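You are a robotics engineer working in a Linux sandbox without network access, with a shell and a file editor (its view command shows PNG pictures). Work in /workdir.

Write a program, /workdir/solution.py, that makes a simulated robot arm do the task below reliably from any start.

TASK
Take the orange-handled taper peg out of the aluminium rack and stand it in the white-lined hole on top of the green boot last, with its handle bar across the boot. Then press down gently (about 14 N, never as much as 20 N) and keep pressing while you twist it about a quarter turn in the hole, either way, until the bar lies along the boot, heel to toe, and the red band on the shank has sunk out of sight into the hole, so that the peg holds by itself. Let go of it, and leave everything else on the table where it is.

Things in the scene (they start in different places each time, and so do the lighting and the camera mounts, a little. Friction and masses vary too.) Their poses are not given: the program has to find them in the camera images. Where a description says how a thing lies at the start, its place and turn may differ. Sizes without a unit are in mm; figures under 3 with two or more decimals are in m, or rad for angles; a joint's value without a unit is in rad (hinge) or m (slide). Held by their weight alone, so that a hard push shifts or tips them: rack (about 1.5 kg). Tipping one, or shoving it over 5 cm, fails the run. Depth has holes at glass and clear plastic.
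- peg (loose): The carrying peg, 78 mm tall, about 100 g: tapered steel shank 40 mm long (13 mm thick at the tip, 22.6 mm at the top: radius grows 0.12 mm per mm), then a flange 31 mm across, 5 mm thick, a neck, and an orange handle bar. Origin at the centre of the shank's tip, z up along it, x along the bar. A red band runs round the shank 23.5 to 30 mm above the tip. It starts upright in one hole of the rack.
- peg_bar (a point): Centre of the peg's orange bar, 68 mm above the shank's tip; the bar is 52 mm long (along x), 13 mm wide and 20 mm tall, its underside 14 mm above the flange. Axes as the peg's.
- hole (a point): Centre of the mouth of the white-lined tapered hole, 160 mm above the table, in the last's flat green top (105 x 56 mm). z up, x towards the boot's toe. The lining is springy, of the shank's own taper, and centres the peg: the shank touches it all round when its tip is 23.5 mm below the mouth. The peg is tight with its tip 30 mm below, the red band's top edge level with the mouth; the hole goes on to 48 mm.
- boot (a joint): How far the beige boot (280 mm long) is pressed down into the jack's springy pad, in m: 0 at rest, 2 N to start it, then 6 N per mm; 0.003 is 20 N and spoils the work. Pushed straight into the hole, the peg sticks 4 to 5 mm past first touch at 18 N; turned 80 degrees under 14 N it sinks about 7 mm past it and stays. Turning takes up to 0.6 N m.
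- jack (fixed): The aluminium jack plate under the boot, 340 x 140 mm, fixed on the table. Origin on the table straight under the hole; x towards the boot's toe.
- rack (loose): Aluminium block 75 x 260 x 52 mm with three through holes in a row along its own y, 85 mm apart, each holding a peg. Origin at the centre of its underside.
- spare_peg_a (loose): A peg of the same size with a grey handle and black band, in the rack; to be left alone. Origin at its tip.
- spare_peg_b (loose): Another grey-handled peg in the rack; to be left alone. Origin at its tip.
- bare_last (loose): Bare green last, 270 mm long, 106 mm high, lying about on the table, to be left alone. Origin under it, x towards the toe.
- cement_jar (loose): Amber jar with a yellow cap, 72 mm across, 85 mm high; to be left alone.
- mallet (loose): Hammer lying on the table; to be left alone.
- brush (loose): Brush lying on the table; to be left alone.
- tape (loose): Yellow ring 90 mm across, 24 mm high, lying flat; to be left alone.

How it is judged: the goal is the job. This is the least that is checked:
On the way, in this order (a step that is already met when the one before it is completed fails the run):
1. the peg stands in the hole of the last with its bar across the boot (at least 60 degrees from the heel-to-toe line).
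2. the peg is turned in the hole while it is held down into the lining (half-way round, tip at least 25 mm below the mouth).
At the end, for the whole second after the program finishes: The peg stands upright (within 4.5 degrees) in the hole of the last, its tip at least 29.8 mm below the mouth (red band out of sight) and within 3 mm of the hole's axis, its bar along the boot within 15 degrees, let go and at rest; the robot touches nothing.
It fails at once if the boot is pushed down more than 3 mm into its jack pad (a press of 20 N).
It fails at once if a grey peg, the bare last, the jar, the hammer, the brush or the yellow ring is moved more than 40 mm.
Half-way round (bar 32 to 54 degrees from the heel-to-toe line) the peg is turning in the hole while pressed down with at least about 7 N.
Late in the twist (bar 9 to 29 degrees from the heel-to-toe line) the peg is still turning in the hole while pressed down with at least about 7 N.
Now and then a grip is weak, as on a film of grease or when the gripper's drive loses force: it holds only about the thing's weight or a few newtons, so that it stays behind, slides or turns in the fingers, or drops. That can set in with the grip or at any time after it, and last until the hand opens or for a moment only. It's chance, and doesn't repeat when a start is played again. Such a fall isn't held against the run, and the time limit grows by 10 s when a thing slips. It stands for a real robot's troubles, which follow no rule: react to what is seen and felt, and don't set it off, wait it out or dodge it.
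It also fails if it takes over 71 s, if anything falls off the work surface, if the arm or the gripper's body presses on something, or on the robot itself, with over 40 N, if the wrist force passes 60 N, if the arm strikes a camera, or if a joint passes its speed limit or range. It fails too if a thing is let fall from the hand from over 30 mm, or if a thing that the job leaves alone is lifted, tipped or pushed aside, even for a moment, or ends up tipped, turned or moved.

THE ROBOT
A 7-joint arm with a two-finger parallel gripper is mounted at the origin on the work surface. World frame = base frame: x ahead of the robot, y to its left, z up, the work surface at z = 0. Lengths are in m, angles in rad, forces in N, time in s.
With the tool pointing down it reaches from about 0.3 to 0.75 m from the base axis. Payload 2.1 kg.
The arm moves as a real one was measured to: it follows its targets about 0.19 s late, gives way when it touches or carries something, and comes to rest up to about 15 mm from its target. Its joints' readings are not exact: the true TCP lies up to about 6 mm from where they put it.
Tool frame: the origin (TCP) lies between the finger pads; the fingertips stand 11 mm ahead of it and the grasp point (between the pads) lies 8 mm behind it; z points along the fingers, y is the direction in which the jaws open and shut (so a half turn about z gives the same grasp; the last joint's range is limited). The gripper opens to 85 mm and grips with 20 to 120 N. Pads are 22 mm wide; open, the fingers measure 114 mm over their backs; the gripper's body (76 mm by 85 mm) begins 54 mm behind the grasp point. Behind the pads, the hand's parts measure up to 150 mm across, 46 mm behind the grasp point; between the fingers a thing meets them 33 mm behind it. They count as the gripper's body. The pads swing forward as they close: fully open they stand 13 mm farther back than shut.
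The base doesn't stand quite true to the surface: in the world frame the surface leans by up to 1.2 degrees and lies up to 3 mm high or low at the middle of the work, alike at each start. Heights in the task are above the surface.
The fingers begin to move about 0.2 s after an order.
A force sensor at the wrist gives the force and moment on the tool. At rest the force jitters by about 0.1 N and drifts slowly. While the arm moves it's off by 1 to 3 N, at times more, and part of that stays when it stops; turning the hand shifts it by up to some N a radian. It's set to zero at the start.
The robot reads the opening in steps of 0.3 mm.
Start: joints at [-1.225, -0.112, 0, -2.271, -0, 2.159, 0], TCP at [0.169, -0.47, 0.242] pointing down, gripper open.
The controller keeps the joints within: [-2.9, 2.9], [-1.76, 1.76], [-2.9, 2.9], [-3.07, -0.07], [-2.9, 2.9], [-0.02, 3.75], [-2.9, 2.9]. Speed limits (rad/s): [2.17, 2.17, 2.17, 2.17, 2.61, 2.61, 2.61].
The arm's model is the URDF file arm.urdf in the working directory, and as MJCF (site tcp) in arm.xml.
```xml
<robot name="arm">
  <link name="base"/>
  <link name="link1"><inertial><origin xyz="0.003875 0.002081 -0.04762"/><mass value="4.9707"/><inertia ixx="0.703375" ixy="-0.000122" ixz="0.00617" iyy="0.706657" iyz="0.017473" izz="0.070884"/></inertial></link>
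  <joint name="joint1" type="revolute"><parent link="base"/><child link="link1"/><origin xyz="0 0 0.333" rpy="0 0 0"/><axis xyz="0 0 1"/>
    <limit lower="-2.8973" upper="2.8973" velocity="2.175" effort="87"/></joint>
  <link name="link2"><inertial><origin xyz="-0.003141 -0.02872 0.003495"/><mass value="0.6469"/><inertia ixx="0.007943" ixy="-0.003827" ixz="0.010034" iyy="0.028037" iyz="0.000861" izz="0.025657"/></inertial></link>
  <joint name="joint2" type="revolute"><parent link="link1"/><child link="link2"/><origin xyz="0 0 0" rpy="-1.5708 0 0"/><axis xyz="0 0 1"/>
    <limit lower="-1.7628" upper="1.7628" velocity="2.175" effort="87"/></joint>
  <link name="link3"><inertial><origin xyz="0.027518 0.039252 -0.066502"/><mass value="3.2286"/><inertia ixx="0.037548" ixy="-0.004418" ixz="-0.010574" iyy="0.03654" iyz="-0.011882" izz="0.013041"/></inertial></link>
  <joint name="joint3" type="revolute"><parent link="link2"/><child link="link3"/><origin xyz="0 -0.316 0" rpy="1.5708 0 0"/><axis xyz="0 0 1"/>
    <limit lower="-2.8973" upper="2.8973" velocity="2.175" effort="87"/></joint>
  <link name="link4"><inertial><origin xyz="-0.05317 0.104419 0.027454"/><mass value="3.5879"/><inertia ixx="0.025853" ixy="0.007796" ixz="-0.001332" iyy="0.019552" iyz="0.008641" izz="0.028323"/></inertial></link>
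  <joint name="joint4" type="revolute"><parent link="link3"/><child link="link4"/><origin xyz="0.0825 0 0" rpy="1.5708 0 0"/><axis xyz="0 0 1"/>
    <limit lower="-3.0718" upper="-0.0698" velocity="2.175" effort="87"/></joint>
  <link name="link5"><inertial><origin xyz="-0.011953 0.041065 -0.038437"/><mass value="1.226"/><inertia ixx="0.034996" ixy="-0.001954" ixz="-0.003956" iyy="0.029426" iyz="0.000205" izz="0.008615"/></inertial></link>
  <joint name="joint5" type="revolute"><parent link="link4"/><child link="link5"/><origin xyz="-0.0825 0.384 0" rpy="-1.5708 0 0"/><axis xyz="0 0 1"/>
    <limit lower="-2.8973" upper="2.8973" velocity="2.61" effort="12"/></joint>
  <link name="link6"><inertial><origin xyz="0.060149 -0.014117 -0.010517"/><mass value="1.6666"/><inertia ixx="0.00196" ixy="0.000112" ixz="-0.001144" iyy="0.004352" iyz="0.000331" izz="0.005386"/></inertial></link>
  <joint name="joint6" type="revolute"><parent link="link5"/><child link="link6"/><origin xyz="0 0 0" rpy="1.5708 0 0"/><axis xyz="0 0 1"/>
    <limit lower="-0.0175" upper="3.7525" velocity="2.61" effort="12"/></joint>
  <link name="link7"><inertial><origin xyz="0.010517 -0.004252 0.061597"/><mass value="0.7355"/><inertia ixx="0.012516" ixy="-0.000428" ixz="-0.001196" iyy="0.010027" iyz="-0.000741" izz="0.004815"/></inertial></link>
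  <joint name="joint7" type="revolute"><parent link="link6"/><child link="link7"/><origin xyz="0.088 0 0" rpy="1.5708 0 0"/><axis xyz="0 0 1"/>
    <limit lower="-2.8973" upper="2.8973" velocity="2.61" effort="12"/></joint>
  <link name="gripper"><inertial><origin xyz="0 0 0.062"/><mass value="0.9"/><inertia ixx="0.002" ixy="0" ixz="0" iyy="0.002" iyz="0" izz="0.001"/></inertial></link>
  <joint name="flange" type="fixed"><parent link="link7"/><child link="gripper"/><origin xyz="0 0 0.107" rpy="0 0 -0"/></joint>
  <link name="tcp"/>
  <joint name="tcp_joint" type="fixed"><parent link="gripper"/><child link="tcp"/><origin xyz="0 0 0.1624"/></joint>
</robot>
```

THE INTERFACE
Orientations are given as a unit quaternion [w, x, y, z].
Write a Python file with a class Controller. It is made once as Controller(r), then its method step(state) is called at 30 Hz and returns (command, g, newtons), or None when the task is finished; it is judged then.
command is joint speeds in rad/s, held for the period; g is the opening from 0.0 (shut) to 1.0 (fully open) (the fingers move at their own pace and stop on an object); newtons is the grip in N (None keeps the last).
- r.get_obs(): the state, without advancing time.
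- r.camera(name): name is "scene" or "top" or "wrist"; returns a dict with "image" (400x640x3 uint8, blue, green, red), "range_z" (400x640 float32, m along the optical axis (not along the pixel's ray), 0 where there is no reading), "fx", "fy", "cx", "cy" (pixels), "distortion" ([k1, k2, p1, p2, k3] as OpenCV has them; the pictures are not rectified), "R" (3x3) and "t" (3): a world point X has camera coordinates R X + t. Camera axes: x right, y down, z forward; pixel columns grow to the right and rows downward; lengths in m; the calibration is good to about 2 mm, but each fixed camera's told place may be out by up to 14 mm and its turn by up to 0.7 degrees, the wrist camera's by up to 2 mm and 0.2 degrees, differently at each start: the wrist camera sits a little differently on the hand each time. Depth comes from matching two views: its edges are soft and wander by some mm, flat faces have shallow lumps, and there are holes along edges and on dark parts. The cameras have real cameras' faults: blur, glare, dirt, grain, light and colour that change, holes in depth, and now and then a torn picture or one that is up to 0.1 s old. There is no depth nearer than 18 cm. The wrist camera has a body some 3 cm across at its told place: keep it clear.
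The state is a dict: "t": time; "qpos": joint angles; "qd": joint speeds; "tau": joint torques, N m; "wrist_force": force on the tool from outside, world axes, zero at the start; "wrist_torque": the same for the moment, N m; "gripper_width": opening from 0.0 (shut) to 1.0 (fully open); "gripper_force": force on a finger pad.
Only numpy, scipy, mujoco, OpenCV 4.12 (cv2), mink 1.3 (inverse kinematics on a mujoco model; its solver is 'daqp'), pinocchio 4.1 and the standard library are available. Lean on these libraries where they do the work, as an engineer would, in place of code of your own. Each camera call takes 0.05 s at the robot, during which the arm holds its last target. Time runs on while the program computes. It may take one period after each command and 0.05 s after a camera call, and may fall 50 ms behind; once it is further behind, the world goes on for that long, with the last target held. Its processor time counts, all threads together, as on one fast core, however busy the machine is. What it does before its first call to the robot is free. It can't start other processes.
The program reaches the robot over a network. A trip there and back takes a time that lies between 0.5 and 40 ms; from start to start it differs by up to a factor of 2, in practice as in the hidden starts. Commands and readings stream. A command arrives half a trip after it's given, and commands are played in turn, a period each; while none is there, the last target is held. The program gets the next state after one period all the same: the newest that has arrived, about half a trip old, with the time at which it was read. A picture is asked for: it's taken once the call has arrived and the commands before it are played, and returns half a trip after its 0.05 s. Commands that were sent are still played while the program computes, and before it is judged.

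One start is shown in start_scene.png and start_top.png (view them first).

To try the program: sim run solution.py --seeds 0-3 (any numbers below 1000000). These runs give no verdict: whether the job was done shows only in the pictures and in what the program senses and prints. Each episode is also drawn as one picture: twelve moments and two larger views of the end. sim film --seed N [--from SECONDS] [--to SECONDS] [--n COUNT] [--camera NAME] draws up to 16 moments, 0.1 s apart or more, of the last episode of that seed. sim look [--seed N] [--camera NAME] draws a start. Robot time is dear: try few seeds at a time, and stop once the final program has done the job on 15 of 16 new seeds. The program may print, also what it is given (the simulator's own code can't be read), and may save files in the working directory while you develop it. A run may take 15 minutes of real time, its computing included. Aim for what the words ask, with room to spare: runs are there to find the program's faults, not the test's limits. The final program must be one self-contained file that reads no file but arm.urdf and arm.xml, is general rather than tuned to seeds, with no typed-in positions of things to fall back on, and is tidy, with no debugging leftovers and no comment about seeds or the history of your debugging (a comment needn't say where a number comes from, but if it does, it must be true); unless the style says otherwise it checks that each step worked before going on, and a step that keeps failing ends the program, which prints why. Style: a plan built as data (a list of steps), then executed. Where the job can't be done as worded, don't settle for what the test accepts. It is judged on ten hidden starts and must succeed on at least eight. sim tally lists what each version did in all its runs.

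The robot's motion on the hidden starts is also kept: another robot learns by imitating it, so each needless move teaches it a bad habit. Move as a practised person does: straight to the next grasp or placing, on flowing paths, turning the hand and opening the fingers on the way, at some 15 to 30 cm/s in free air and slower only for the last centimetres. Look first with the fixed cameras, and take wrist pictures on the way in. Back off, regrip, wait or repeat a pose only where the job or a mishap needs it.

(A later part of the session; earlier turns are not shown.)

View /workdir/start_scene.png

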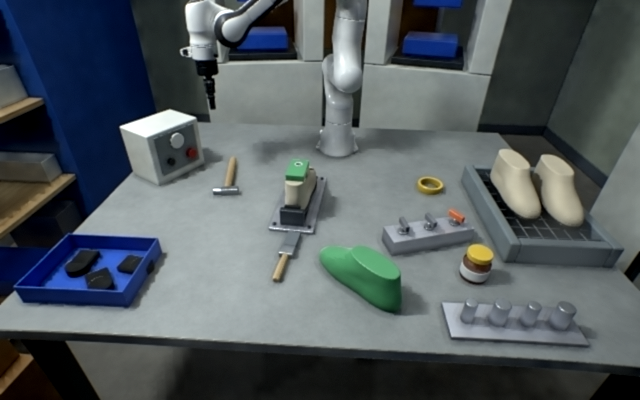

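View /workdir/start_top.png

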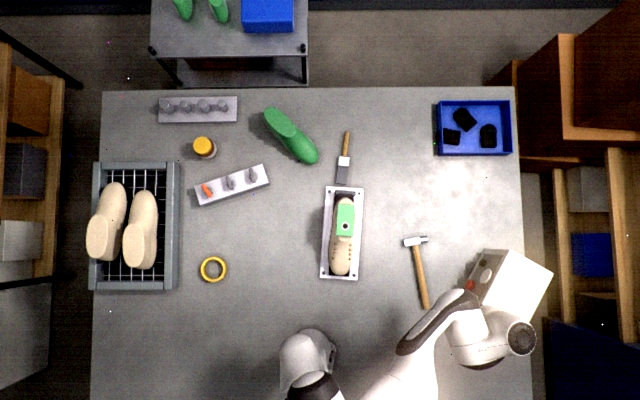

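```bash
cd /workdir && cat part_vis.py
```

```bash
cd /workdir && cat part_ctl.py; cat t12.py t9.py
```

```text


# ---------------------------------------------------------------- vision

PEG_HEIGHT = 0.078
BAR_HEIGHT = 0.068                           # centre of the bar above the tip
BAR_HALF = np.array([0.026, 0.0065, 0.010])
BAR_ROUNDING = 0.002
BAND = ((0.0235, 0.0093), (0.030, 0.0101))   # height and radius of the red band's edges
FLANGE_HEIGHT = 0.0425                       # its middle
# A fallen peg rests on its flange with the bar flat, or on its tip with the bar on end. For each:
# the axis's slope, the bar's roll, and how far the bar's centre and the band lie below the bar's top.
RESTING = ((np.radians(-14), 0.0, 0.0065, -0.010), (np.radians(18), np.pi / 2, 0.023, 0.028))
RACK_HEIGHT = 0.052
RACKED_BAR_TOP = RACK_HEIGHT + PEG_HEIGHT - 0.040   # the flange rests on the rack
LAST_HEIGHT = 0.160
LAST_TOP = (0.105, 0.056)
RING_RADIUS = 0.013

Frame = namedtuple("Frame", "origin axes")


class View:
    """One picture with its geometry."""

    def __init__(self, shot):
        self.image, self.range = shot["image"], shot["range_z"]
        self.R, self.t = np.array(shot["R"]), np.array(shot["t"])
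        self.K = np.array([[shot["fx"], 0, shot["cx"]], [0, shot["fy"], shot["cy"]], [0, 0, 1]])
        self.distortion = np.array(shot["distortion"], float)
        self.centre = -self.R.T @ self.t
        grid = np.zeros(self.range.shape, bool)
        grid[3::6, 3::6] = True
        self.cloud = self.points(grid)
        self.table, self.up = self._fit_table()
        # The grey table sets the white balance.
        grey = self.image[grid & (self.range > 0)][np.abs(self.height(self.cloud)) < 0.008]
        tint = np.median(grey, axis=0) + 1.0 if len(grey) > 100 else np.ones(3)
        smooth = cv2.split(cv2.GaussianBlur(self.image, (3, 3), 0))
        self.blue, self.green, self.red = (
            np.minimum(np.float32(c) * float(tint.max() / t), 255) for c, t in zip(smooth, tint))

    def normalised(self, pixels):
        pixels = np.asarray(pixels, float).reshape(-1, 1, 2)
        return cv2.undistortPoints(pixels, self.K, self.distortion).reshape(-1, 2)

    def rays(self, pixels):
        return np.c_[self.normalised(pixels), np.ones(len(pixels))] @ self.R

    def points(self, mask):
        """World points of the mask's pixels that have depth."""
        rows, cols = np.nonzero(mask & (self.range > 0))
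        if not len(rows):
            return np.zeros((0, 3))
        return self.centre + self.rays(np.c_[cols, rows]) * self.range[rows, cols, None]

    def _fit_table(self):
        points = self.cloud[(np.abs(self.cloud[:, 2]) < 0.04) & (np.linalg.norm(self.cloud[:, :2], axis=1) < 1.0)]
        if len(points) < 200:
            return np.zeros(3), UP
        basis = np.c_[points[:, :2], np.ones(len(points))]
        plane = np.array([0, 0, np.median(points[:, 2])])
        for _ in range(5):
            misfit = np.abs(points[:, 2] - basis @ plane)
            near = misfit <= 2.5 * np.median(misfit)
            plane = np.linalg.lstsq(basis[near], points[near, 2], rcond=None)[0]
        return plane[2] * UP, unit(np.r_[-plane[:2], 1.0])

    def height(self, points):
        return (points - self.table) @ self.up

    def at_height(self, pixels, height):
        """Where the pixels' rays meet the plane at this height above the table."""
        rays = self.rays(pixels)
        return self.centre + rays * ((height - self.height(self.centre)) / (rays @ self.up))[:, None]

    def rectify(self, channel, frame, step, size):
        """Resample a picture on the frame's x-y plane, `step` metres to a pixel, origin in the middle."""
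        x, y = frame.axes[:, 0] * step, frame.axes[:, 1] * step
        corner = frame.origin - (x + y) * (size // 2)
        to_camera = np.c_[self.R @ x, self.R @ y, self.R @ corner + self.t]
        maps = cv2.initUndistortRectifyMap(
            self.K, self.distortion, np.linalg.inv(to_camera), np.eye(3), (size, size), cv2.CV_32FC1)
        return cv2.remap(channel, *maps, cv2.INTER_LINEAR)

    def greenness(self):
        return np.maximum(self.green - np.maximum(self.red, (self.red + self.blue) / 2), 0)

    def orange_mask(self, least=15):
        warmth = self.red - self.blue
        return (warmth > 1.5 * least) & (self.red - self.green > np.maximum(least, 0.28 * warmth))

    def red_mask(self):
        redness = self.red - self.green
        return (redness > 0.3 * self.red + 8) & (self.green - self.blue < 0.17 * redness)


def bar_centre(peg):
    return peg.origin + peg.axes[:, 2] * BAR_HEIGHT


def blobs(mask, least):
    """Masks of the connected parts with at least so many pixels, largest first."""
    count, labels, stats, _ = cv2.connectedComponentsWithStats(mask.astype(np.uint8))
    areas = stats[:, cv2.CC_STAT_AREA]
    return (labels == k for k in sorted(range(1, count), key=lambda k: -areas[k]) if areas[k] >= least)


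def pixels_of(mask):
    return cv2.findNonZero(mask.astype(np.uint8)).reshape(-1, 2)


def rectangle(points):
    """Length, width and direction of the smallest rectangle round points in a plane."""
    corners = cv2.boxPoints(cv2.minAreaRect(np.float32(points[:, :2] * 1000))) / 1000
    short, long = sorted((corners[1] - corners[0], corners[2] - corners[1]), key=np.linalg.norm)
    return np.linalg.norm(long), np.linalg.norm(short), heading(long)


def in_reach(point):
    return 0.25 < np.hypot(*point[:2]) < 0.82 and point[0] > 0.1


def spot_last(view):
    """Rough frame of the hole, or None."""
    for blob in blobs((view.greenness() > 15) & (view.green > np.maximum(view.red, view.blue) + 6), 100):
        points = view.points(blob)
        if len(points) < 30 or abs(np.median(view.height(points)) - LAST_HEIGHT) > 0.025:
            continue
        pixels = pixels_of(blob)
        outline = view.at_height(pixels, LAST_HEIGHT)
        length, _, yaw = rectangle(outline)
        if in_reach(outline[0]) and 0.08 < length < 0.16:
            rough = Frame(outline.mean(0), upright(yaw, view.up))
            return Frame(ring_guess(view, rough, 0.028)[0], rough.axes)
    return None


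def ring_guess(view, frame, radius):
    """The best match, within `radius` of the frame's origin, of a pale disc in a green surround."""
    step, half = 0.001, 21
    reach = int(radius / step)
    picture = view.rectify(view.greenness(), frame, step, 2 * (reach + half) + 1)
    distance = np.hypot(*np.mgrid[-half:half + 1, -half:half + 1]) * step
    disc, surround = distance < RING_RADIUS - step, (distance > RING_RADIUS + step) & (distance < half * step)
    pattern = np.float32(surround / surround.sum() - disc / disc.sum())
    _, contrast, _, place = cv2.minMaxLoc(cv2.matchTemplate(picture, pattern, cv2.TM_CCORR))
    return frame.origin + frame.axes[:, :2] @ (np.array(place) - reach) * step, contrast


def measure_hole(view, rough):
    """Frame of the hole from a wrist picture, or None."""
    level = last_top_height(view, rough) or LAST_HEIGHT
    yaw = heading(rough.axes[:, 0])
    frame = Frame(rough.origin + view.up * (level - view.height(rough.origin)), upright(yaw, view.up))
    centre, contrast = ring_guess(view, frame, 0.04)
    if contrast < 5:
        return None

    # Find where the lining meets the green along spokes, and fit a circle to those that are not hidden.
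    step, size = 0.0005, 361
    middle = (size // 2, size // 2)
    picture = view.rectify(view.greenness(), Frame(centre, frame.axes), step, size)
    spokes, inner, outer = 90, int(0.009 / step), int(0.018 / step)
    polar = cv2.warpPolar(picture, (outer, spokes), middle, outer, cv2.INTER_LINEAR)[:, inner:]
    rise = np.maximum(np.diff(polar, axis=1), 0)
    near_peak = np.abs(np.arange(rise.shape[1]) - rise.argmax(1)[:, None]) <= 2
    rise = rise * near_peak + 1e-6
    radii = (inner + 0.5 + rise @ np.arange(rise.shape[1]) / rise.sum(1)) * step
    angles = np.arange(spokes) * 2 * np.pi / spokes
    seen = (rise.sum(1) > 0.4 * contrast) & (polar[:, -1] > 0.6 * contrast)
    edge = (radii * np.array([np.cos(angles), np.sin(angles)])).T[seen]
    if len(edge) < 0.4 * spokes:
        return None
    fit = least_squares(
        lambda p: np.r_[np.linalg.norm(edge * 1000 - p[:2], axis=1) - p[2], p[2] - RING_RADIUS * 1000],
        [0, 0, RING_RADIUS * 1000], loss="cauchy", f_scale=0.3, max_nfev=15)
    if (np.abs(fit.fun) < 0.6).sum() < 0.4 * spokes or abs(fit.fun[-1]) > 1.2:
        return None

    # The outline of the green top gives the heel-to-toe line.
    green = cv2.morphologyEx(np.uint8(picture > 0.5 * np.median(polar[seen, -1])), cv2.MORPH_OPEN, np.ones((5, 5)))
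    top = next(blobs(green, 1000), None)
    if top is not None:
        length, width, skew = rectangle(pixels_of(top) * step)
        if np.allclose((length, width), LAST_TOP, atol=0.014) and abs(wrap(skew)) < 0.25:
            yaw += wrap(skew)
    return Frame(centre + frame.axes[:, :2] @ fit.x[:2] / 1000, upright(yaw, view.up))


def spot_racked_peg(view):
    """Rough frame of the peg in the rack from a fixed camera, or None."""
    best, best_score = None, 0.0
    for blob in (b for least in (13, 25, 45) for b in blobs(view.orange_mask(least), 12)):
        pixels = pixels_of(blob)
        if len(pixels) > 400:
            continue
        outline = view.at_height(pixels, RACKED_BAR_TOP - 0.005)
        centre = outline.mean(0)
        if not in_reach(centre):
            continue
        length, width, _ = rectangle(outline)
        around = view.height(view.cloud[np.linalg.norm((view.cloud - centre)[:, :2], axis=1) < 0.045])
        if not (0.025 < length < 0.09 and width < 0.04 and len(around)):
            continue
        on_rack = np.mean(np.abs(around - RACK_HEIGHT - 0.005) < 0.02)
        score = on_rack * (view.red - view.green)[blob].mean() * min(len(pixels), 40)
        if on_rack > 0.25 and score > best_score:
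            direction = np.linalg.svd((outline - centre)[:, :2], full_matrices=False)[2][0]
            tip = centre - view.up * (PEG_HEIGHT - 0.005)
            best, best_score = Frame(tip, upright(heading(direction), view.up)), score
    return best


def bar_blob(view, peg, radius, band=None):
    """Mask of the orange bar, looked for within `radius` of where the peg's frame puts it, or None."""
    def solid_parts(mask):
        size = min(13, int(0.003 * view.K[0, 0] / np.linalg.norm(offset)) * 2 + 1)
        mask = cv2.morphologyEx(np.uint8(mask), cv2.MORPH_OPEN, np.ones((size, size)))
        return [(blob, unit(view.rays([pixels_of(blob).mean(0)])[0])) for blob in blobs(mask, 150)]

    offset = bar_centre(peg) - view.centre
    overexposed = np.clip((view.red - 215) / 35, 0, 1)
    orange = np.maximum(np.minimum(view.red - view.blue, (2 + 2 * overexposed) * (view.red - view.green)), 0)
    if band is not None:
        orange[cv2.dilate(np.uint8(band), np.ones((7, 7))) > 0] = 0
    purity = orange / (view.red + 10)
    for least in (0.42, 0.25):
        near = [part for part in solid_parts(purity > least) if np.linalg.norm(np.cross(part[1], offset)) < radius]
        if near:
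            break
    else:
        return None
    # A deep shadow can cut the bar in two: join the parts that are as pure in colour and close by.
    main, main_ray = near[0]
    parts = [blob for blob, ray in solid_parts(purity > 0.68 * np.median(purity[main]))
             if np.linalg.norm(np.cross(ray - main_ray, offset)) < 0.042]
    if not parts:
        return None
    core = np.any(parts, axis=0)
    # The edge lies at half the local colour, which holds in light and in shadow.
    local = cv2.dilate(orange * core, np.ones((9, 9)))
    return (cv2.dilate(np.uint8(core), np.ones((5, 5))) > 0) & (orange > 0.5 * local)


def fit_peg(view, peg, freedom, bar, band=None):
    """Fit the peg's frame to the bar's mask and, for a side view, the band's. Returns it and the misfit in pixels.

    `freedom` is the expected error of `peg` along and about its own axes. Outlines are compared by
    how far they reach in each direction of the picture.
    """
    focal = view.K[0, 0]
    angles = np.linspace(0, 2 * np.pi, 48, endpoint=False)
    directions = np.array([np.cos(angles), np.sin(angles)]) * focal
    corners = np.array([[x, y, z] for z in (1, -1) for x in (1, -1) for y in (1, -1)]) * (BAR_HALF - BAR_ROUNDING)
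    bar_seen, band_seen = (
        None if mask is None else (view.normalised(cv2.convexHull(pixels_of(mask))) @ directions).max(0)
        for mask in (bar, band))
    surface = view.points(cv2.erode(np.uint8(bar), np.ones((9, 9))) > 0) if band is not None else []
    surface = surface[::len(surface) // 40 + 1]

    def moved(p):
        axes = peg.axes @ turn(p[3:6] * freedom[3:])
        return Frame(bar_centre(peg) + peg.axes @ (p[:3] * freedom[:3]) - axes[:, 2] * BAR_HEIGHT, axes)

    def reach(points, radius=0.0):
        local = points @ view.R.T + view.t
        return (local[:, :2] @ directions + radius * focal) / local[:, 2:]

    def misfit(p):
        frame = moved(p)
        box = reach(bar_centre(frame) + corners @ frame.axes.T, BAR_ROUNDING) + p[6]
        if band is None:
            # Seen from above, glare can bleach the sides: anything from top face to whole bar fits.
            return bar_seen - np.clip(bar_seen, box[:4].max(0), box.max(0))
        facing = heading(frame.axes.T @ (view.centre - frame.origin)) + np.linspace(-1.4, 1.4, 11)
        edges = np.vstack([np.c_[r * np.cos(facing), r * np.sin(facing), np.full(11, z)] for z, r in BAND])
        outside = (np.abs((surface - bar_centre(frame)) @ frame.axes) - BAR_HALF).max(1)
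        # The fingers and their shadow may hide the part of the bar that is low in the picture.
        bar_misfit = np.maximum(bar_seen - box.max(0), np.where(directions[1] > 0.1 * focal, -1.0, -np.inf))
        return np.r_[bar_misfit, band_seen - reach(frame.origin + edges @ frame.axes.T).max(0), outside * 1000]

    def softened(p):
        residuals = misfit(p)
        return np.r_[residuals / (1 + residuals ** 2) ** 0.25, p]

    fit = least_squares(softened, np.zeros(7), max_nfev=20, ftol=1e-4)
    return moved(fit.x), np.abs(misfit(fit.x)).mean() if np.abs(fit.x).max() < 4 else np.inf


def bar_top_height(view, blob):
    """Height of the bar's top face over the table by depth, or None where there is too little of it."""
    heights = view.height(view.points(cv2.erode(np.uint8(blob), np.ones((13, 13))) > 0))
    if len(heights) < 60:
        return None
    return np.median(heights[heights > np.percentile(heights, 80) - 0.003])


def last_top_height(view, hole):
    """Height of the last's top face over the table by depth, or None."""
    heights = view.height(view.cloud[np.linalg.norm((view.cloud - hole.origin)[:, :2], axis=1) < 0.09])
    heights = heights[np.abs(heights - LAST_HEIGHT) < 0.005]
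    return np.median(heights) if len(heights) > 40 else None


def measure_standing_peg(view, rough):
    """Frame of the upright peg from a wrist picture, or None."""
    blob = bar_blob(view, rough, 0.05)
    if blob is None:
        return None
    top = bar_top_height(view, blob) or view.height(rough.origin) + PEG_HEIGHT
    outline = view.at_height(pixels_of(blob)[::5], top - 0.004)
    yaw = heading(rough.axes[:, 0])
    yaw += wrap(rectangle(outline)[2] - yaw)
    guess = Frame(outline.mean(0) - view.up * (PEG_HEIGHT - 0.004), upright(yaw, view.up))
    peg, misfit = fit_peg(view, guess, np.array([0.005, 0.005, 1e-5, 1e-4, 1e-4, 0.1]), blob)
    return peg if misfit < 1.0 else None


def measure_sinking(view, peg, hole):
    """Depth of the peg's tip below the mouth, from the bar's height over the last, or None."""
    blob = bar_blob(view, peg, 0.05)
    if blob is None:
        return None
    bar, last = bar_top_height(view, blob), last_top_height(view, hole)
    return bar and last and PEG_HEIGHT - (bar - last) * LAST_HEIGHT / last


def measure_held_bar(view, peg):
    """How the bar in the fingers lies against the expected frame of its peg.

    Returns how far it seems to have slid down, judged by its far end, and how far it lies to
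    the side. Either is None where it cannot be seen.
    """
    step, half = 0.0003, 120
    top = Frame(peg.origin + peg.axes[:, 2] * PEG_HEIGHT, peg.axes)
    redness = view.rectify(view.red - view.green, top, step, 2 * half + 1)
    place = (np.arange(2 * half + 1) - half) * step

    along = redness[np.abs(place) < 0.003].mean(0)
    local = cv2.dilate(along[None], np.ones((1, 11)))[0]
    on_bar = place[(along > np.maximum(0.5 * local, 7)) & (place < BAR_HALF[0] + 0.004)]
    camera = peg.axes.T @ (view.centre - top.origin)
    slide = None
    if len(on_bar) > 30:
        slide = camera[2] * ((BAR_HALF[0] - BAR_ROUNDING - camera[0]) / (on_bar.max() - camera[0]) - 1)

    cuts = redness[np.abs(place) < 0.011][:, np.abs(place) < 0.022].T
    across = cuts > np.maximum(0.5 * cuts.max(1, keepdims=True), 7)
    whole = np.abs(across.sum(1) * step - 2 * BAR_HALF[1] + 0.0005) < 0.0012
    middles = across[whole] @ place[np.abs(place) < 0.011] / across[whole].sum(1)
    return slide, np.median(middles) if len(middles) > 15 else None


def spot_bar(view):
    """Place of the purest orange patch of about the bar's size anywhere on the table, or None."""
    found = []
    not_red = cv2.dilate(np.uint8(view.red_mask()), np.ones((3, 3))) == 0
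    for blob in (b for least in (25, 45) for b in blobs(view.orange_mask(least) & not_red, 12)):
        points = view.points(blob)
        if len(points) < 0.5 * blob.sum():
            continue
        centre = np.median(points, axis=0)
        length, width, _ = rectangle(pixels_of(blob) * np.linalg.norm(centre - view.centre) / view.K[0, 0])
        purity = np.median(((view.red - view.green) / (view.red + 10))[blob])
        sized = 0.02 < length < 0.08 and 0.006 < width < 0.04
        if sized and purity > 0.2 and in_reach(centre) and view.height(centre) < 0.24:
            found.append((purity, centre))
    return max(found, key=lambda item: item[0])[1] if found else None


def band_blob(view, near, radius):
    """Mask of the red band, looked for within `radius` of a point, or None."""
    redness = view.red - view.green
    reddish = (redness > 10) & (view.green - view.blue < 0.2 * redness)
    for blob in blobs(view.red_mask(), 25):
        if np.linalg.norm(np.cross(unit(view.rays([pixels_of(blob).mean(0)])[0]), near - view.centre)) < radius:
            # A highlight along the shank can split the band: bridge it.
            band = np.uint8(reddish & (redness > 0.4 * np.median(redness[blob])))
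            band = cv2.morphologyEx(cv2.morphologyEx(band, cv2.MORPH_OPEN, np.ones((3, 3))),
                                    cv2.MORPH_CLOSE, np.ones((9, 9)))
            return next((part for part in blobs(band, 40) if (part & blob).any()), None)
    return None


def measure_from_side(view, guesses, freedom):
    """Frame of a peg whose band is in sight, fitted from the best of some close guesses, or None."""
    band = band_blob(view, guesses[0].origin + guesses[0].axes[:, 2] * BAND[0][0], 0.02)
    bar = None if band is None else bar_blob(view, guesses[0], 0.035, band)
    if bar is None:
        return None
    peg, misfit = min((fit_peg(view, guess, np.array(freedom), bar, band) for guess in guesses), key=lambda f: f[1])
    print("side", round(misfit, 2))  #DEV
    return peg if misfit < 2.5 else None


def measure_lying_peg(view, bar_place):
    """Frame of the peg lying with the top of its bar at this place, from a wrist picture, or None."""
    band = band_blob(view, bar_place, 0.07)
    if band is None:
        return None
    guesses = []
    for slope, roll, centre_below, band_below in RESTING:
        band_place = view.at_height(pixels_of(band), view.height(bar_place) - band_below).mean(0)
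        axes = upright(heading(bar_place - band_place), view.up) @ turn([0, np.pi / 2 - slope, 0])
        axes = axes @ turn((np.pi / 2 - roll) * UP)
        guesses.append(Frame(bar_place - view.up * centre_below - axes[:, 2] * BAR_HEIGHT, axes))
    return measure_from_side(view, guesses, [0.005, 0.005, 0.005, 0.05, 0.05, 0.2])


class Clutter:
    """Everything that stands on the table in some views, except the peg, taken as solid down to the table."""

    def __init__(self, views, peg):
        points = np.vstack([v.cloud[(v.height(v.cloud) > 0.008) & (v.height(v.cloud) < 0.22)] for v in views])
        local = (points - peg.origin) @ peg.axes
        radius = np.where(local[:, 2] > 0.05, 0.034, 0.02)
        on_peg = (np.hypot(local[:, 0], local[:, 1]) < radius) & (np.abs(local[:, 2] - 0.04) < 0.048)
        self.points = points[~on_peg]
        self.tree = cKDTree(self.points[:, :2])

    def clearance(self, pose, opening):
        """How far the hand in this pose stays above the clutter, up to 2 cm."""
        half = opening / 2
        parts = [((-0.012, 0.012), (half + 0.002, half + 0.008), (0.008, -0.012)),    # pads
                 ((-0.015, 0.015), (half + 0.015,), (-0.03,)),                        # fingers
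                 ((-0.019, 0.019), (0.03, half + 0.033), (-0.054,)),                  # knuckles
                 ((-0.038, 0.0, 0.038), (0.0, 0.043), (-0.062, -0.1, -0.14)),         # body
                 ((-0.096, -0.07), (0.018,), (-0.118,)),                              # camera
                 ((-0.055, 0.0, 0.055), (0.0, 0.055), (-0.18, -0.23, -0.28))]         # wrist
        hand = np.array([(x, side * y, z) for part in parts for x, y, z in product(*part) for side in (1, -1)])
        hand = pose[:3] + hand @ tool_axes(pose).T
        below = self.tree.query_ball_point(hand[:, :2], np.where(hand[:, 2] < 0.04, 0.007, 0.018))
        return min([0.02] + [p[2] - self.points[near, 2].max() for p, near in zip(hand, below) if near])

    def open_spots(self):
        """The places in easy reach with the most room round them, best first."""
        places = np.array([[r * np.cos(a), r * np.sin(a)]
                           for r in np.arange(0.36, 0.52, 0.04) for a in np.arange(-0.7, 0.9, 0.1)])
        return places[np.argsort(-self.tree.query(places)[0])[:8]]
```

```text


# ---------------------------------------------------------------- the job

FULL_OPENING = 0.085
READY_OPENING = 0.045
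GRIP_FORCE = 80.0
WEAK_GRIP = 16.0           # pad force below which the grip counts as gone
PEG_WEIGHT = 1.0
TCP_BELOW_BAR = 0.011      # leaves the fingertips 2 mm above the flange
TOUCH_DEPTH = 0.0235
TIGHT_DEPTH = 0.030
PRESS_FORCE = 16.0         # on the boot: 15 N from the hand and the peg's own weight
CRUISE = 0.27              # m/s
TURN_RATE = 1.0            # rad/s in free air
TWIST_RATE = 0.7           # rad/s in the hole
WRIST_RANGE = 2.6          # of the hand's yaw from the arm's bearing
ACROSS = np.radians(105)   # the twist runs from a little past square ...
ALONG = np.radians(-5)     # ... to a little past the heel-to-toe line
# Where to aim, in the peg's axes, after the tip has met the rim so many times.
RIM_SEARCH = np.array([[0, 0, 0], [0, 0, 0], [1, 0, 0], [-1, 0, 0], [0, 1, 0], [0, -1, 0]]) * 0.0025

# How a fallen peg is taken by its bar: the hand's lean, the TCP's place from the bar's centre
# (towards the handle, sideways, up) and the width that the pads close to.
SideGrip = namedtuple("SideGrip", "lean offset width")
FLAT_BAR_GRIP = SideGrip(np.radians(52), (-0.004, 0, 0.0065), 2 * BAR_HALF[0])
UPENDED_BAR_GRIP = SideGrip(np.radians(38), (0, 0, 0), 2 * BAR_HALF[1])

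# The plan, and the plans that take over from it after a mishap. Each name is a method of Controller.
FETCH = ["reach", "descend", "grip", "lift"]
PLACE = ["carry", "align", "insert"]
TIGHTEN = ["press", "twist", "release", "inspect"]
JOB = ["survey"] + FETCH + PLACE + TIGHTEN
RETAKE = ["put_back"] + FETCH + PLACE + TIGHTEN
REALIGN = ["back_off", "align", "insert"] + TIGHTEN
LET_GO = ["release", "inspect"]
RETIGHTEN = ["descend", "grip"] + TIGHTEN
RECOVER = ["search"]
MOVE_FALLEN = ["pinch_fallen", "lay_in_open", "search"]
STAND_FALLEN = ["take_fallen"] + PLACE
CHANGE_GRIP = ["seat", "release", "reach"] + RETIGHTEN
MOST_TRIES = 6             # of any one step


class Setback(Exception):
    """A step did not work. `remedy` is the list of steps that replaces the rest of the plan."""

    def __init__(self, reason, remedy):
        super().__init__(reason)
        self.remedy = remedy


def outward(frame):
    """The upright frame or its half turn, whichever has x pointing away from the robot."""
    bearing = heading(frame.origin)
    return Frame(frame.origin, upright(bearing + wrap(heading(frame.axes[:, 0]) - bearing), frame.axes[:, 2]))


def latest(sightings):
    """The newest sighting, at the median height of all: a stale picture in a descent errs in height."""
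    newest = sightings[-1]
    return Frame(np.r_[newest.origin[:2], np.median([s.origin[2] for s in sightings])], newest.axes)


class Fallen:
    """A peg that lies on the table, and the poses in which the hand can take it."""

    def __init__(self, peg, up):
        self.peg, self.up = peg, up
        self.level = upright(heading(peg.axes[:, 2]), up)   # x towards the handle
        self.bearing = wrap(heading(peg.axes[:, 2]) - heading(peg.origin), 2 * np.pi)   # 0: handle away from the robot
        self.grip = UPENDED_BAR_GRIP if abs(peg.axes[2, 0]) > 0.7 else FLAT_BAR_GRIP
        self.opening = self.grip.width + 0.018

    def side_pose(self, back=0.0):
        """The pads on the bar, the hand leaning out over the handle."""
        axes = self.level @ turn([0, self.grip.lean, 0]) @ FLIP
        position = bar_centre(self.peg) + self.level @ self.grip.offset - axes[:, 2] * back
        return tool_pose(position, axes, heading(position))

    def pinch_pose(self, half_turn, roll, back=0.0):
        """The pads on the flange's rim, the hand rolled about the peg."""
        axes = self.level @ turn([roll, 0, 0]) @ turn(half_turn * UP) @ FLIP
        flange = self.peg.origin + self.peg.axes[:, 2] * FLANGE_HEIGHT
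        position = flange - self.level[:, 0] * 0.004 - axes[:, 2] * (0.016 * abs(roll) + back)
        return tool_pose(position, axes, heading(position))

    def room(self, clutter):
        """The hand's clearance as it takes the peg by the bar."""
        return clutter.clearance(self.side_pose(), self.opening)

    def laid_at(self, spot, bearing):
        """The same peg, lying with its tip at another spot and its handle at another bearing."""
        swing = turn(self.up * (heading(spot) + bearing - heading(self.peg.axes[:, 2])))
        tip = np.r_[spot, self.peg.origin[2] - (spot - self.peg.origin[:2]) @ self.up[:2]]
        return Fallen(Frame(tip, swing @ self.peg.axes), self.up)


class Controller:
    def __init__(self, r):
        self.robot = r
        self.arm = Arm()
        self.opening = FULL_OPENING
        self.state = None
        self.overview = None       # the fixed camera's picture of the start
        self.peg = None            # frame of the peg where it stands or lies
        self.held = None           # frame of the peg in the tool's frame
        self.hole = None           # frame of the hole's mouth, x along the boot
        self.peg_to_hole = None    # as one fixed camera saw them
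        self.side = 1              # the side of the boot's line on which the twist starts
        self.camera_in_tool = None
        self.grip_width = 0.0
        self.in_hole = False
        self.rim_hits = 0
        self.forces = deque(maxlen=15)
        self.zero = np.zeros(3)    # the wrist force with the peg hanging free
        self.aims = None           # the press asked for in the last periods
        self.correction = 0.0      # of the press, by the wrist sensor
        self.fallen = None
        self.nearby = None         # clutter round a fallen peg
        self.clutter = None        # the same, and that on the rest of the table
        self.pinch = None          # half turn and roll of the hand that pinches a fallen peg
        self.sideways = False      # the peg is held aslant, after a fall
        self.done = False
        self.routine = self.execute(JOB)

    def step(self, state):
        self.state = state
        self.arm.sense(state)
        self.forces.append(np.array(state["wrist_force"]))
        if next(self.routine, "finished") == "finished":
            return None
        return self.arm.command(), self.opening / FULL_OPENING, GRIP_FORCE

    def execute(self, steps):
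        """Run the steps in turn. A step may return, or fail with, a list that replaces the rest."""
        plan, tries, trouble = deque(steps), Counter(), ""
        while plan:
            name = plan.popleft()
            tries[name] += 1
            if tries[name] > MOST_TRIES:
                trouble = f"'{name}' was tried {MOST_TRIES} times. {trouble}"
                break
            try:
                plan = deque((yield from getattr(self, name)()) or plan)
            except Setback as setback:
                trouble = f"{name}: {setback}."
                print(f"{self.state['t']:.1f} s, {trouble}")
                plan = deque(setback.remedy)
        if not self.done:
            print(f"Giving up: {trouble}")
            self.arm.halt()
            yield from self.until()

    # ------------------------------------------------------------ sensing and waiting

    def look(self, camera="wrist"):
        return View(self.robot.camera(camera))

    def wait(self, seconds):
        for _ in range(round(seconds / DT)):
            yield

    def until(self, time_left=0.0):
        while self.arm.time_left() > time_left:
            yield

    def holding_until(self, time_left=0.0):
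        while self.arm.time_left() > time_left:
            yield
            self.check_holding()

    def width(self):
        return self.state["gripper_width"] * FULL_OPENING

    def check_holding(self):
        if self.width() < 0.5 * self.grip_width:
            raise Setback("the peg has left the fingers", RECOVER)

    def check_firm(self):
        if abs(self.width() - self.grip_width) > 0.0025 or self.state["gripper_force"] < WEAK_GRIP:
            raise Setback("the grip has given way", LET_GO)

    def pressing(self):
        return (np.mean(list(self.forces)[-3:], axis=0) - self.zero) @ self.hole.axes[:, 2]

    def carried(self):
        arm = self.arm
        return Frame(arm.position + arm.axes @ self.held.origin, arm.axes @ self.held.axes)

    def depth(self):
        return (self.hole.origin - self.carried().origin) @ self.hole.axes[:, 2]

    def off_axis(self):
        miss = self.hole.origin + self.aim_offset() - self.carried().origin
        return np.linalg.norm(np.cross(miss, self.hole.axes[:, 2]))

    def bar_angle(self, peg):
        """Angle of the bar from the heel-to-toe line."""
        return heading(self.hole.axes.T @ peg.axes[:, 0])

    def close_fingers(self):
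        """Shut the fingers and take a picture, from which the camera's place on the hand is known."""
        arm = self.arm
        self.opening = 0.0
        yield from self.wait(0.27)
        self.zero = np.median(list(self.forces)[-5:], axis=0) - UP * PEG_WEIGHT
        for _ in range(round(0.7 / DT)):
            yield
            if self.state["gripper_force"] > 0.5 * GRIP_FORCE:
                break
        arm.yielding = True
        yield from self.wait(0.07)
        self.grip_width = self.width()
        view = self.look()
        self.camera_in_tool = Frame(arm.axes.T @ (view.centre - arm.position), arm.axes.T @ view.R.T)
        self.held = Frame(arm.axes.T @ (self.peg.origin - arm.position), arm.axes.T @ self.peg.axes)
        return view

    def check_grip(self, least, most, remedy):
        force = self.state["gripper_force"]
        if not least < self.grip_width < most or force < 0.5 * GRIP_FORCE:
            raise Setback(f"a poor grip, {self.grip_width * 1000:.0f} mm wide with {force:.0f} N", remedy)

    def watch_held(self, view):
        """Bring the peg's place in the fingers up to date from a wrist picture. True if it has slid."""
        axes = view.R.T @ self.camera_in_tool.axes.T
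        position = view.centre - axes @ self.camera_in_tool.origin
        expected = Frame(position + axes @ self.held.origin, axes @ self.held.axes)
        if self.sideways:
            peg = measure_from_side(view, [expected], [0.003, 0.002, 0.002, 0.04, 0.04, 0.1]) or expected
            self.held = Frame(axes.T @ (peg.origin - position), axes.T @ peg.axes)
            print("held", (self.held.origin * 1e3).round(1), self.held.axes[:, 2].round(3))  #DEV
            return False
        slide, aside = measure_held_bar(view, expected)
        print("held", slide and round(slide * 1e3, 1), aside and round(aside * 1e3, 1))  #DEV
        slid = slide is not None and slide > 0.003
        change = [0.0, np.clip(aside or 0.0, -0.002, 0.002), -slide if slid else 0.0]
        self.held = Frame(self.held.origin + self.held.axes @ change, self.held.axes)
        return slid

    def come_down(self, pose, duration):
        """Move down to a pose, stopping early if the hand meets something."""
        arm = self.arm
        arm.move(pose, duration)
        resting = self.forces[-1][2]
        while arm.time_left() > 0:
            yield
            if min(force[2] for force in list(self.forces)[-2:]) > resting + 6:
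                arm.halt(0.05)
                yield from self.until()

    # ------------------------------------------------------------ poses

    def grasp_pose(self, clearance=0.0):
        position = self.peg.origin + self.peg.axes[:, 2] * (BAR_HEIGHT - TCP_BELOW_BAR + clearance)
        return tool_pose(position, self.peg.axes @ FLIP, self.arm.goal[3])

    def aim_offset(self):
        return self.hole.axes @ turn(self.side * ACROSS * UP) @ RIM_SEARCH[self.rim_hits % len(RIM_SEARCH)]

    def pose_in_hole(self, depth):
        """Pose that has the held peg's tip at this depth, with the bar across the boot."""
        axes = self.hole.axes @ turn(self.side * ACROSS * UP) @ self.held.axes.T
        tip = self.hole.origin + self.aim_offset() - self.hole.axes[:, 2] * depth
        return tool_pose(tip - axes @ self.held.origin, axes, heading(tip))

    def choose_side(self):
        """Twist from the side that needs the least turning of the hand and keeps the wrist in range."""
        now = self.arm.goal

        def cost(side):
            yaw = heading(self.hole.axes[:, 0]) + side * ACROSS
            wrist = yaw - heading(self.hole.origin)
            return abs(yaw - now[3]) + abs(wrist - now[3] + heading(now)) + 100 * (abs(wrist) > WRIST_RANGE)

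        self.side = min((-1, 1), key=cost)

    def travel_time(self, pose):
        change = pose - self.arm.goal
        return max(np.linalg.norm(change[:2]) / CRUISE, np.linalg.norm(change[3:]) / TURN_RATE) + 0.8

    # ------------------------------------------------------------ steps of the job

    def survey(self):
        """Find the peg and the hole with the fixed cameras."""
        for camera in ("top", "top", "scene"):
            view = self.look(camera)
            self.overview = self.overview or view
            peg, hole = spot_racked_peg(view), spot_last(view)
            if peg and hole and not (self.peg or self.hole):
                self.peg_to_hole = hole.origin - peg.origin
            self.peg = self.peg or (peg and outward(peg))
            self.hole = self.hole or (hole and outward(hole))
            if self.peg and self.hole:
                return
            yield
        raise Setback("the peg or the last is not to be seen", JOB)

    def reach(self):
        """Fly to above the peg, opening and turning the hand, until the wrist camera has it."""
        arm = self.arm
        above = self.grasp_pose(0.06)
        travel = self.travel_time(above)
        drop = above[2] - arm.goal[2]
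        arm.move(np.r_[above[:2], arm.goal[2], above[3:]], travel, ramp=0.8)
        arm.shift([0, 0, drop], 1.6, delay=max(travel - 1.1, 0.0), ramp=0.8)
        self.opening = READY_OPENING
        yield from self.until(0.85)
        for _ in range(8):
            peg = measure_standing_peg(self.look(), self.peg)
            if peg:
                self.peg = peg
                return
            yield from self.wait(0.2)
        raise Setback("the wrist camera does not see the peg", RECOVER)

    def descend(self):
        """Come down round the bar, correcting from wrist pictures."""
        arm = self.arm
        lead = min(arm.time_left(), 0.3)
        arm.move(np.r_[self.grasp_pose()[:2], arm.goal[2], self.grasp_pose()[3:]], 0.7)
        arm.move(self.grasp_pose(), 1.4, delay=lead)
        sightings = [self.peg]
        for time_left in (1.1, 0.65):
            yield from self.until(time_left)
            peg = measure_standing_peg(self.look(), self.peg)
            print("peg", peg and (peg.origin * 1e3).round(1))  #DEV
            if peg:
                sightings.append(peg)
                self.peg = latest(sightings)
                arm.move(self.grasp_pose(), 0.5)
        yield from self.until(0.1)
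        for _ in range(round(1.0 / DT)):
            if np.linalg.norm(arm.position - arm.goal[:3]) < 0.004:
< truncated lines 336-356 >
...rm.position[2]
        arm.shift([0, 0, self.pose_in_hole(-0.055)[2] - arm.goal[2]], 1.6, ramp=0.8)
        while arm.position[2] < start + 0.010 and arm.time_left() > 0:
            yield
            if self.state["gripper_force"] < WEAK_GRIP:
                raise Setback("the grip has given way", RETAKE)
        if self.watch_held(self.look()):
            raise Setback("the peg slips in the fingers", RETAKE)

    def carry(self):
        """Bring the peg over the hole, turning its bar across the boot."""
        arm = self.arm
        above = self.pose_in_hole(-0.055)
        travel = self.travel_time(above)
        arm.move(above, travel, delay=0.05, ramp=0.8)
        yield from self.holding_until(0.6)

    def align(self):
        """Sink to just over the mouth, lining the tip up with the hole from wrist pictures."""
        arm = self.arm
        arm.move(self.pose_in_hole(-0.012), 1.5, ramp=0.6)
        sightings = []
        for count in range(1, 8):
            yield from self.wait(0.53 if count == 1 else 0.3)
            self.check_holding()
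            view = self.look()
            hole = measure_hole(view, self.hole)
            print("hole", hole and (hole.origin * 1e3).round(1))  #DEV
            if hole:
                sightings.append(hole)
                self.hole = latest(sightings)
            if self.watch_held(view):
                print(f"{self.state['t']:.1f} s, align: the peg has slid in the fingers")
            goal = self.pose_in_hole(-0.012)
            arm.move(goal, 0.3 + min(np.linalg.norm((goal - arm.goal)[:3]) / 0.025, 0.4))
            agreed = len(sightings) > 1 and np.linalg.norm((sightings[-1].origin - sightings[-2].origin)[:2]) < 0.0015
            if count >= 3 and agreed:
                return
        if not sightings:
            self.hole = outward(spot_last(view) or self.hole)
            raise Setback("the wrist camera does not see the hole", REALIGN)

    def insert(self):
        """Lower the shank into the hole until it is about to meet the lining."""
        arm = self.arm
        for _ in range(round(1.5 / DT)):
            if self.off_axis() < 0.0018:
                break
            yield
        self.zero = np.median(self.forces, axis=0)
        arm.move(self.pose_in_hole(TOUCH_DEPTH - 0.001), 1.55, ramp=0.5)
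        free = list(self.forces)
        while arm.time_left() > 0.05:
            yield
            self.check_holding()
            if self.depth() < TOUCH_DEPTH - 0.005:
                free.append(self.forces[-1])
                if self.pressing() > 4:
                    self.rim_hits += 1
                    raise Setback("the tip is stopped short", REALIGN)
        self.zero = np.median(free, axis=0)
        self.in_hole, self.rim_hits = True, 0
        if self.sideways:
            return CHANGE_GRIP
        self.watch_held(self.look())
        if self.held.origin[2] > BAR_HEIGHT - TCP_BELOW_BAR + 0.006:
            raise Setback("the peg hangs too low in the fingers to be twisted", CHANGE_GRIP)

    def regulate(self, aim):
        """One period of pressing down with `aim` newtons, by the wrist sensor."""
        self.check_firm()
        up = self.hole.axes[:, 2]
        error = np.clip(self.aims[0] - self.pressing(), -4, 2)
        self.correction = np.clip(self.correction + 2.5 * DT * error, -6, 4)
        self.aims.append(aim)
        self.arm.push = -up * (0.9 * aim + self.correction)
        self.arm.creep = -up * 0.02

    def press(self):
        """Build up the press."""
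        arm = self.arm
        self.correction, self.aims = 0.0, deque([0.0] * 6, maxlen=6)
        arm.yielding = True
        arm.shift(-self.hole.axes[:, 2] * np.clip(TOUCH_DEPTH + 0.005 - self.depth(), 0.002, 0.007), 1.0)
        for k in range(round(3.0 / DT)):
            self.regulate(min(15 * DT * k, PRESS_FORCE))
            yield
            if k * DT > 1.1 and self.pressing() > PRESS_FORCE - 2.0:
                return
        raise Setback("the press does not build up", LET_GO)

    def twist(self):
        """Turn the bar along the boot, pressing all the while."""
        arm = self.arm
        angle = self.bar_angle(self.carried())
        stops = [self.side * ALONG]
        if abs(angle) < np.radians(25):
            # Too little way is left for the peg to sink any further: swing out and back.
            stops.insert(0, self.side * np.radians(40))
        for stop in stops:
            sink = np.clip(TIGHT_DEPTH + 0.003 - self.depth(), 0, 0.004)
            duration = abs(stop - angle) / TWIST_RATE + 0.5
            arm.shift(np.r_[-self.hole.axes[:, 2] * sink, stop - angle], duration, ramp=0.5)
            angle = stop
            for _ in range(round((arm.time_left() + 0.1) / DT)):
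                self.regulate(PRESS_FORCE)
                yield

    def release(self):
        """Ease off, open the fingers and draw back."""
        arm = self.arm
        up = self.hole.axes[:, 2]
        clear = max(READY_OPENING, self.grip_width + 0.02)
        arm.halt(0.1)
        if arm.push.any():
            full, arm.creep = arm.push, up * 0.02
            arm.shift(up * 0.002, 0.6)
            for k in range(1, 19):
                arm.push = full * (1 + np.cos(np.pi * k / 18)) / 2
                if k == 16:
                    self.opening = clear
                yield
            arm.push, arm.creep = np.zeros(3), np.zeros(3)
        self.opening, self.peg = clear, self.carried()
        for _ in range(round(1.0 / DT)):
            yield
            if self.width() > self.grip_width + 0.005:
                break
        arm.yielding = False
        arm.shift(up * 0.08, 1.1)
        yield from self.until()

    def inspect(self):
        """Measure how deep the peg sits and how its bar lies."""
        seen, depths = False, []
        for _ in range(5):
            view = self.look()
            peg = measure_standing_peg(view, self.peg)
            if peg:
                seen, self.peg = True, peg
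                depths += filter(None, [measure_sinking(view, peg, self.hole)])
            if len(depths) == 2:
                break
            yield
        if not seen or np.linalg.norm((self.peg.origin - self.hole.origin)[:2]) > 0.015:
            raise Setback("the peg does not stand in the hole", RECOVER)
        sunk = np.mean(depths) if depths else (self.hole.origin - self.peg.origin)[2]
        angle = np.degrees(wrap(self.bar_angle(self.peg)))
        report = f"tip {sunk * 1000:.1f} mm below the mouth, bar {abs(angle):.0f} degrees off the boot's line"
        if sunk < TIGHT_DEPTH or abs(angle) > 10:
            raise Setback(f"not tight yet: {report}", RETIGHTEN)
        self.done = True
        print(f"Done at {self.state['t']:.1f} s: {report}.")

    # ------------------------------------------------------------ remedies

    def put_back(self):
        """Set the peg down where it stood in the rack and open the fingers."""
        arm = self.arm
        arm.halt()
        yield from self.until()
        if self.width() > 0.005:
            self.watch_held(self.look())
            height = (self.carried().origin - self.peg.origin)[2]
            if height > 0.003:
                arm.shift([0, 0, 0.002 - height], height / 0.08 + 0.5)
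                yield from self.until()
        self.opening = READY_OPENING
        yield from self.wait(0.4)
        arm.yielding = False

    def back_off(self):
        """Raise the tip clear of the last, to where the wrist camera sees past it."""
        arm = self.arm
        arm.halt(0.05)
        arm.shift([0, 0, self.pose_in_hole(-0.04)[2] - arm.goal[2]], 0.8, ramp=0.3)
        yield from self.holding_until(0.1)

    def seat(self):
        """Lower the peg until the lining is felt to carry it."""
        self.arm.shift(-self.hole.axes[:, 2] * 0.015, 1.3, ramp=0.3)
        while self.pressing() < 2.5:
            if self.arm.time_left() <= 0:
                self.in_hole = False
                raise Setback("the lining is not felt", REALIGN)
            yield
            self.check_holding()

    def fly(self, pose):
        """Go straight to a pose through free air."""
        self.arm.move(pose, max(self.travel_time(pose), abs(pose[2] - self.arm.goal[2]) / CRUISE + 0.8), ramp=0.8)
        yield from self.until()

    def search(self):
        """Find a lost peg, look at it from above and choose how to go on."""
        arm = self.arm
        arm.halt()
        arm.yielding, self.in_hole, self.opening = False, False, 0.07
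        yield from self.wait(0.5)
        if arm.goal[2] < 0.23:
            yield from self.fly(np.r_[arm.goal[:2], 0.25, arm.goal[3:]])
        for camera in ("wrist", "scene", "top"):
            place = spot_bar(self.look(camera))
            if place is not None:
                break
            yield
        else:
            # The arm may hide the peg: draw it in towards the base.
            yield from self.fly(np.r_[unit(arm.goal[:2]) * 0.33, 0.35, heading(arm.goal), 0, 0])
            raise Setback("the peg is not to be seen", RECOVER)
        yaw = heading(place) + np.clip(arm.goal[3] - heading(place), -1.6, 1.6)
        ahead = 0.02 * np.array([np.cos(yaw), np.sin(yaw)])
        yield from self.fly(np.r_[place[:2] + ahead, max(0.24, place[2] + 0.07), yaw, 0, 0])

        view = self.look()
        place = spot_bar(view)
        if place is None:
            raise Setback("the wrist camera does not see the peg", RECOVER)
        standing = Frame(place - view.up * PEG_HEIGHT, upright(yaw, view.up))
        if view.height(place) > LAST_HEIGHT + 0.035 and np.linalg.norm((place - self.hole.origin)[:2]) < 0.015:
            self.peg, self.in_hole = Frame(standing.origin, self.hole.axes @ turn(self.side * np.pi / 3 * UP)), True
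            return ["reach"] + RETIGHTEN
        if abs(view.height(place) - RACKED_BAR_TOP) < 0.007:
            self.peg = outward(measure_standing_peg(view, standing) or standing)
            return FETCH + PLACE + TIGHTEN
        peg = measure_lying_peg(view, place)
        if peg is None:
            raise Setback("it is not clear how the peg lies", RECOVER)
        moved_already = self.pinch is not None
        self.peg, self.fallen, self.pinch = peg, Fallen(peg, view.up), None
        self.nearby, self.clutter = Clutter([view], peg), Clutter([view, self.overview], peg)
        handy = abs(self.fallen.bearing) < 1.2 and np.hypot(*place[:2]) < 0.58
        print("lying", peg.origin, peg.axes[:, 2], self.fallen.bearing, self.fallen.room(self.clutter))  #DEV
        if handy and self.fallen.room(self.clutter) > (-0.003 if moved_already else 0.008):
            return STAND_FALLEN
        return MOVE_FALLEN

    def close_in_on_fallen(self, pose_at):
        """Come down on the lying peg along the fingers, with a last look on the way."""
        arm = self.arm
        near = pose_at(0.06)
        yield from self.fly(np.r_[pose_at(0.12)[:2], arm.goal[2], near[3:]])
        arm.move(near, 1.4)
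        yield from self.until()
        self.peg = measure_from_side(self.look(), [self.peg], [0.004, 0.004, 0.004, 0.04, 0.04, 0.1]) or self.peg
        self.fallen = Fallen(self.peg, self.fallen.up)
        arm.move(pose_at(0.06), 0.5)
        yield from self.come_down(pose_at(0.0), 1.6)

    def pinch_fallen(self):
        """Take a peg that lies awkwardly by its flange, from the side that has the most room."""
        self.opening = 0.042
        half_turn = np.pi if abs(self.fallen.bearing) > np.pi / 2 else 0.0

        def room(roll):
            return self.nearby.clearance(self.fallen.pinch_pose(half_turn, roll), self.opening) - 0.01 * abs(roll)

        roll = max((0.0, -0.18, 0.18, -0.36, 0.36), key=room)
        if room(roll) < -0.008:
            raise Setback("there is no room for the hand round the fallen peg", [])
        self.pinch = (half_turn, roll)
        yield from self.close_in_on_fallen(lambda back: self.fallen.pinch_pose(*self.pinch, back))
        yield from self.close_fingers()
        self.check_grip(0.015, 0.036, RECOVER)

    def lay_in_open(self):
        """Lay the pinched peg down where the hand has room to take it by the bar."""
        arm = self.arm
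        bearings = (0.8, -0.8) if self.pinch[0] else (0.0, 0.4, -0.4, 0.8, -0.8)
        bearings = sorted(bearings, key=lambda bearing: abs(bearing - self.fallen.bearing))
        choices = (self.fallen.laid_at(spot, bearing) for spot in self.clutter.open_spots() for bearing in bearings)
        target = max(choices, key=lambda choice: choice.room(self.clutter))
        high, down = target.pinch_pose(*self.pinch, 0.2), target.pinch_pose(*self.pinch)
        arm.yielding = False
        arm.move(self.fallen.pinch_pose(*self.pinch, 0.2), 1.6)
        arm.move(high, self.travel_time(high), delay=0.9, ramp=0.8)
        yield from self.holding_until(0.5)
        arm.move(target.pinch_pose(*self.pinch, 0.025), 1.4)
        yield from self.holding_until(0.3)
        yield from self.come_down(down, 1.1)

    def take_fallen(self):
        """Take the lying peg by its bar, so that the hand can stand it up, and lift it."""
        arm = self.arm
        width, self.opening = self.fallen.grip.width, self.fallen.opening
        yield from self.close_in_on_fallen(lambda back: self.fallen.side_pose(back))
        view = yield from self.close_fingers()
        self.sideways = True
        self.check_grip(width - 0.005, width + 0.005, RECOVER)
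        self.watch_held(view)
        if abs(self.pose_in_hole(0.0)[3] - heading(self.hole.origin)) > np.pi / 2:
            self.held = Frame(self.held.origin, self.held.axes @ turn(np.pi * UP))
        arm.yielding = False
        arm.shift([0, 0, self.pose_in_hole(-0.055)[2] - arm.goal[2]], 1.8, ramp=0.8)
        yield from self.holding_until(0.8)
exec(open('all.py').read())
import pickle,sys
np.set_printoptions(precision=1,suppress=True,linewidth=170)
L,P=pickle.load(open(f'data/r{sys.argv[1]}.pkl','rb'));ims=[]
F=fit_peg
def fit_peg(*a):
    r=F(*a);print('  misfit',r[1],r[0].origin*1e3);return r
for p in P:
    if p[-1] not in('inspect','reach','descend'):continue
    v=View(p[2]);peg=Frame(*p[6]);print(p[-1],peg.origin*1e3,p[7][0]*1e3);measure_standing_peg(v,peg);b=bar_blob(v,peg,.05);im=v.image.copy()
    if b is not None: im[b&~(cv2.erode(np.uint8(b),np.ones((3,3)))>0)]=(255,255,0)
    ims.append(cv2.resize(im[110:350,235:415],None,fx=2,fy=2))
ims=ims[:8];ims+=[ims[0]*0]*(8-len(ims));cv2.imwrite('m.png',np.vstack([np.hstack(ims[:4]),np.hstack(ims[4:])]))
exec(open('part_arm.py').read()+open('part_vis.py').read())
import pickle,sys,glob
np.set_printoptions(precision=1,suppress=True,linewidth=170)
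for fn in sorted(glob.glob('data/r*.pkl')):
  try:L,P=pickle.load(open(fn,'rb'))
  except Exception: continue
  s=fn[5:12]
  for i,(n,t,c,pos,ax,held,peg,hole,name) in enumerate(P):
    if name in('reach','descend','inspect'):
        p=measure_standing_peg(View(c),Frame(*peg));s+=' '+str(p and p.origin*1e3)
  print(s)
```

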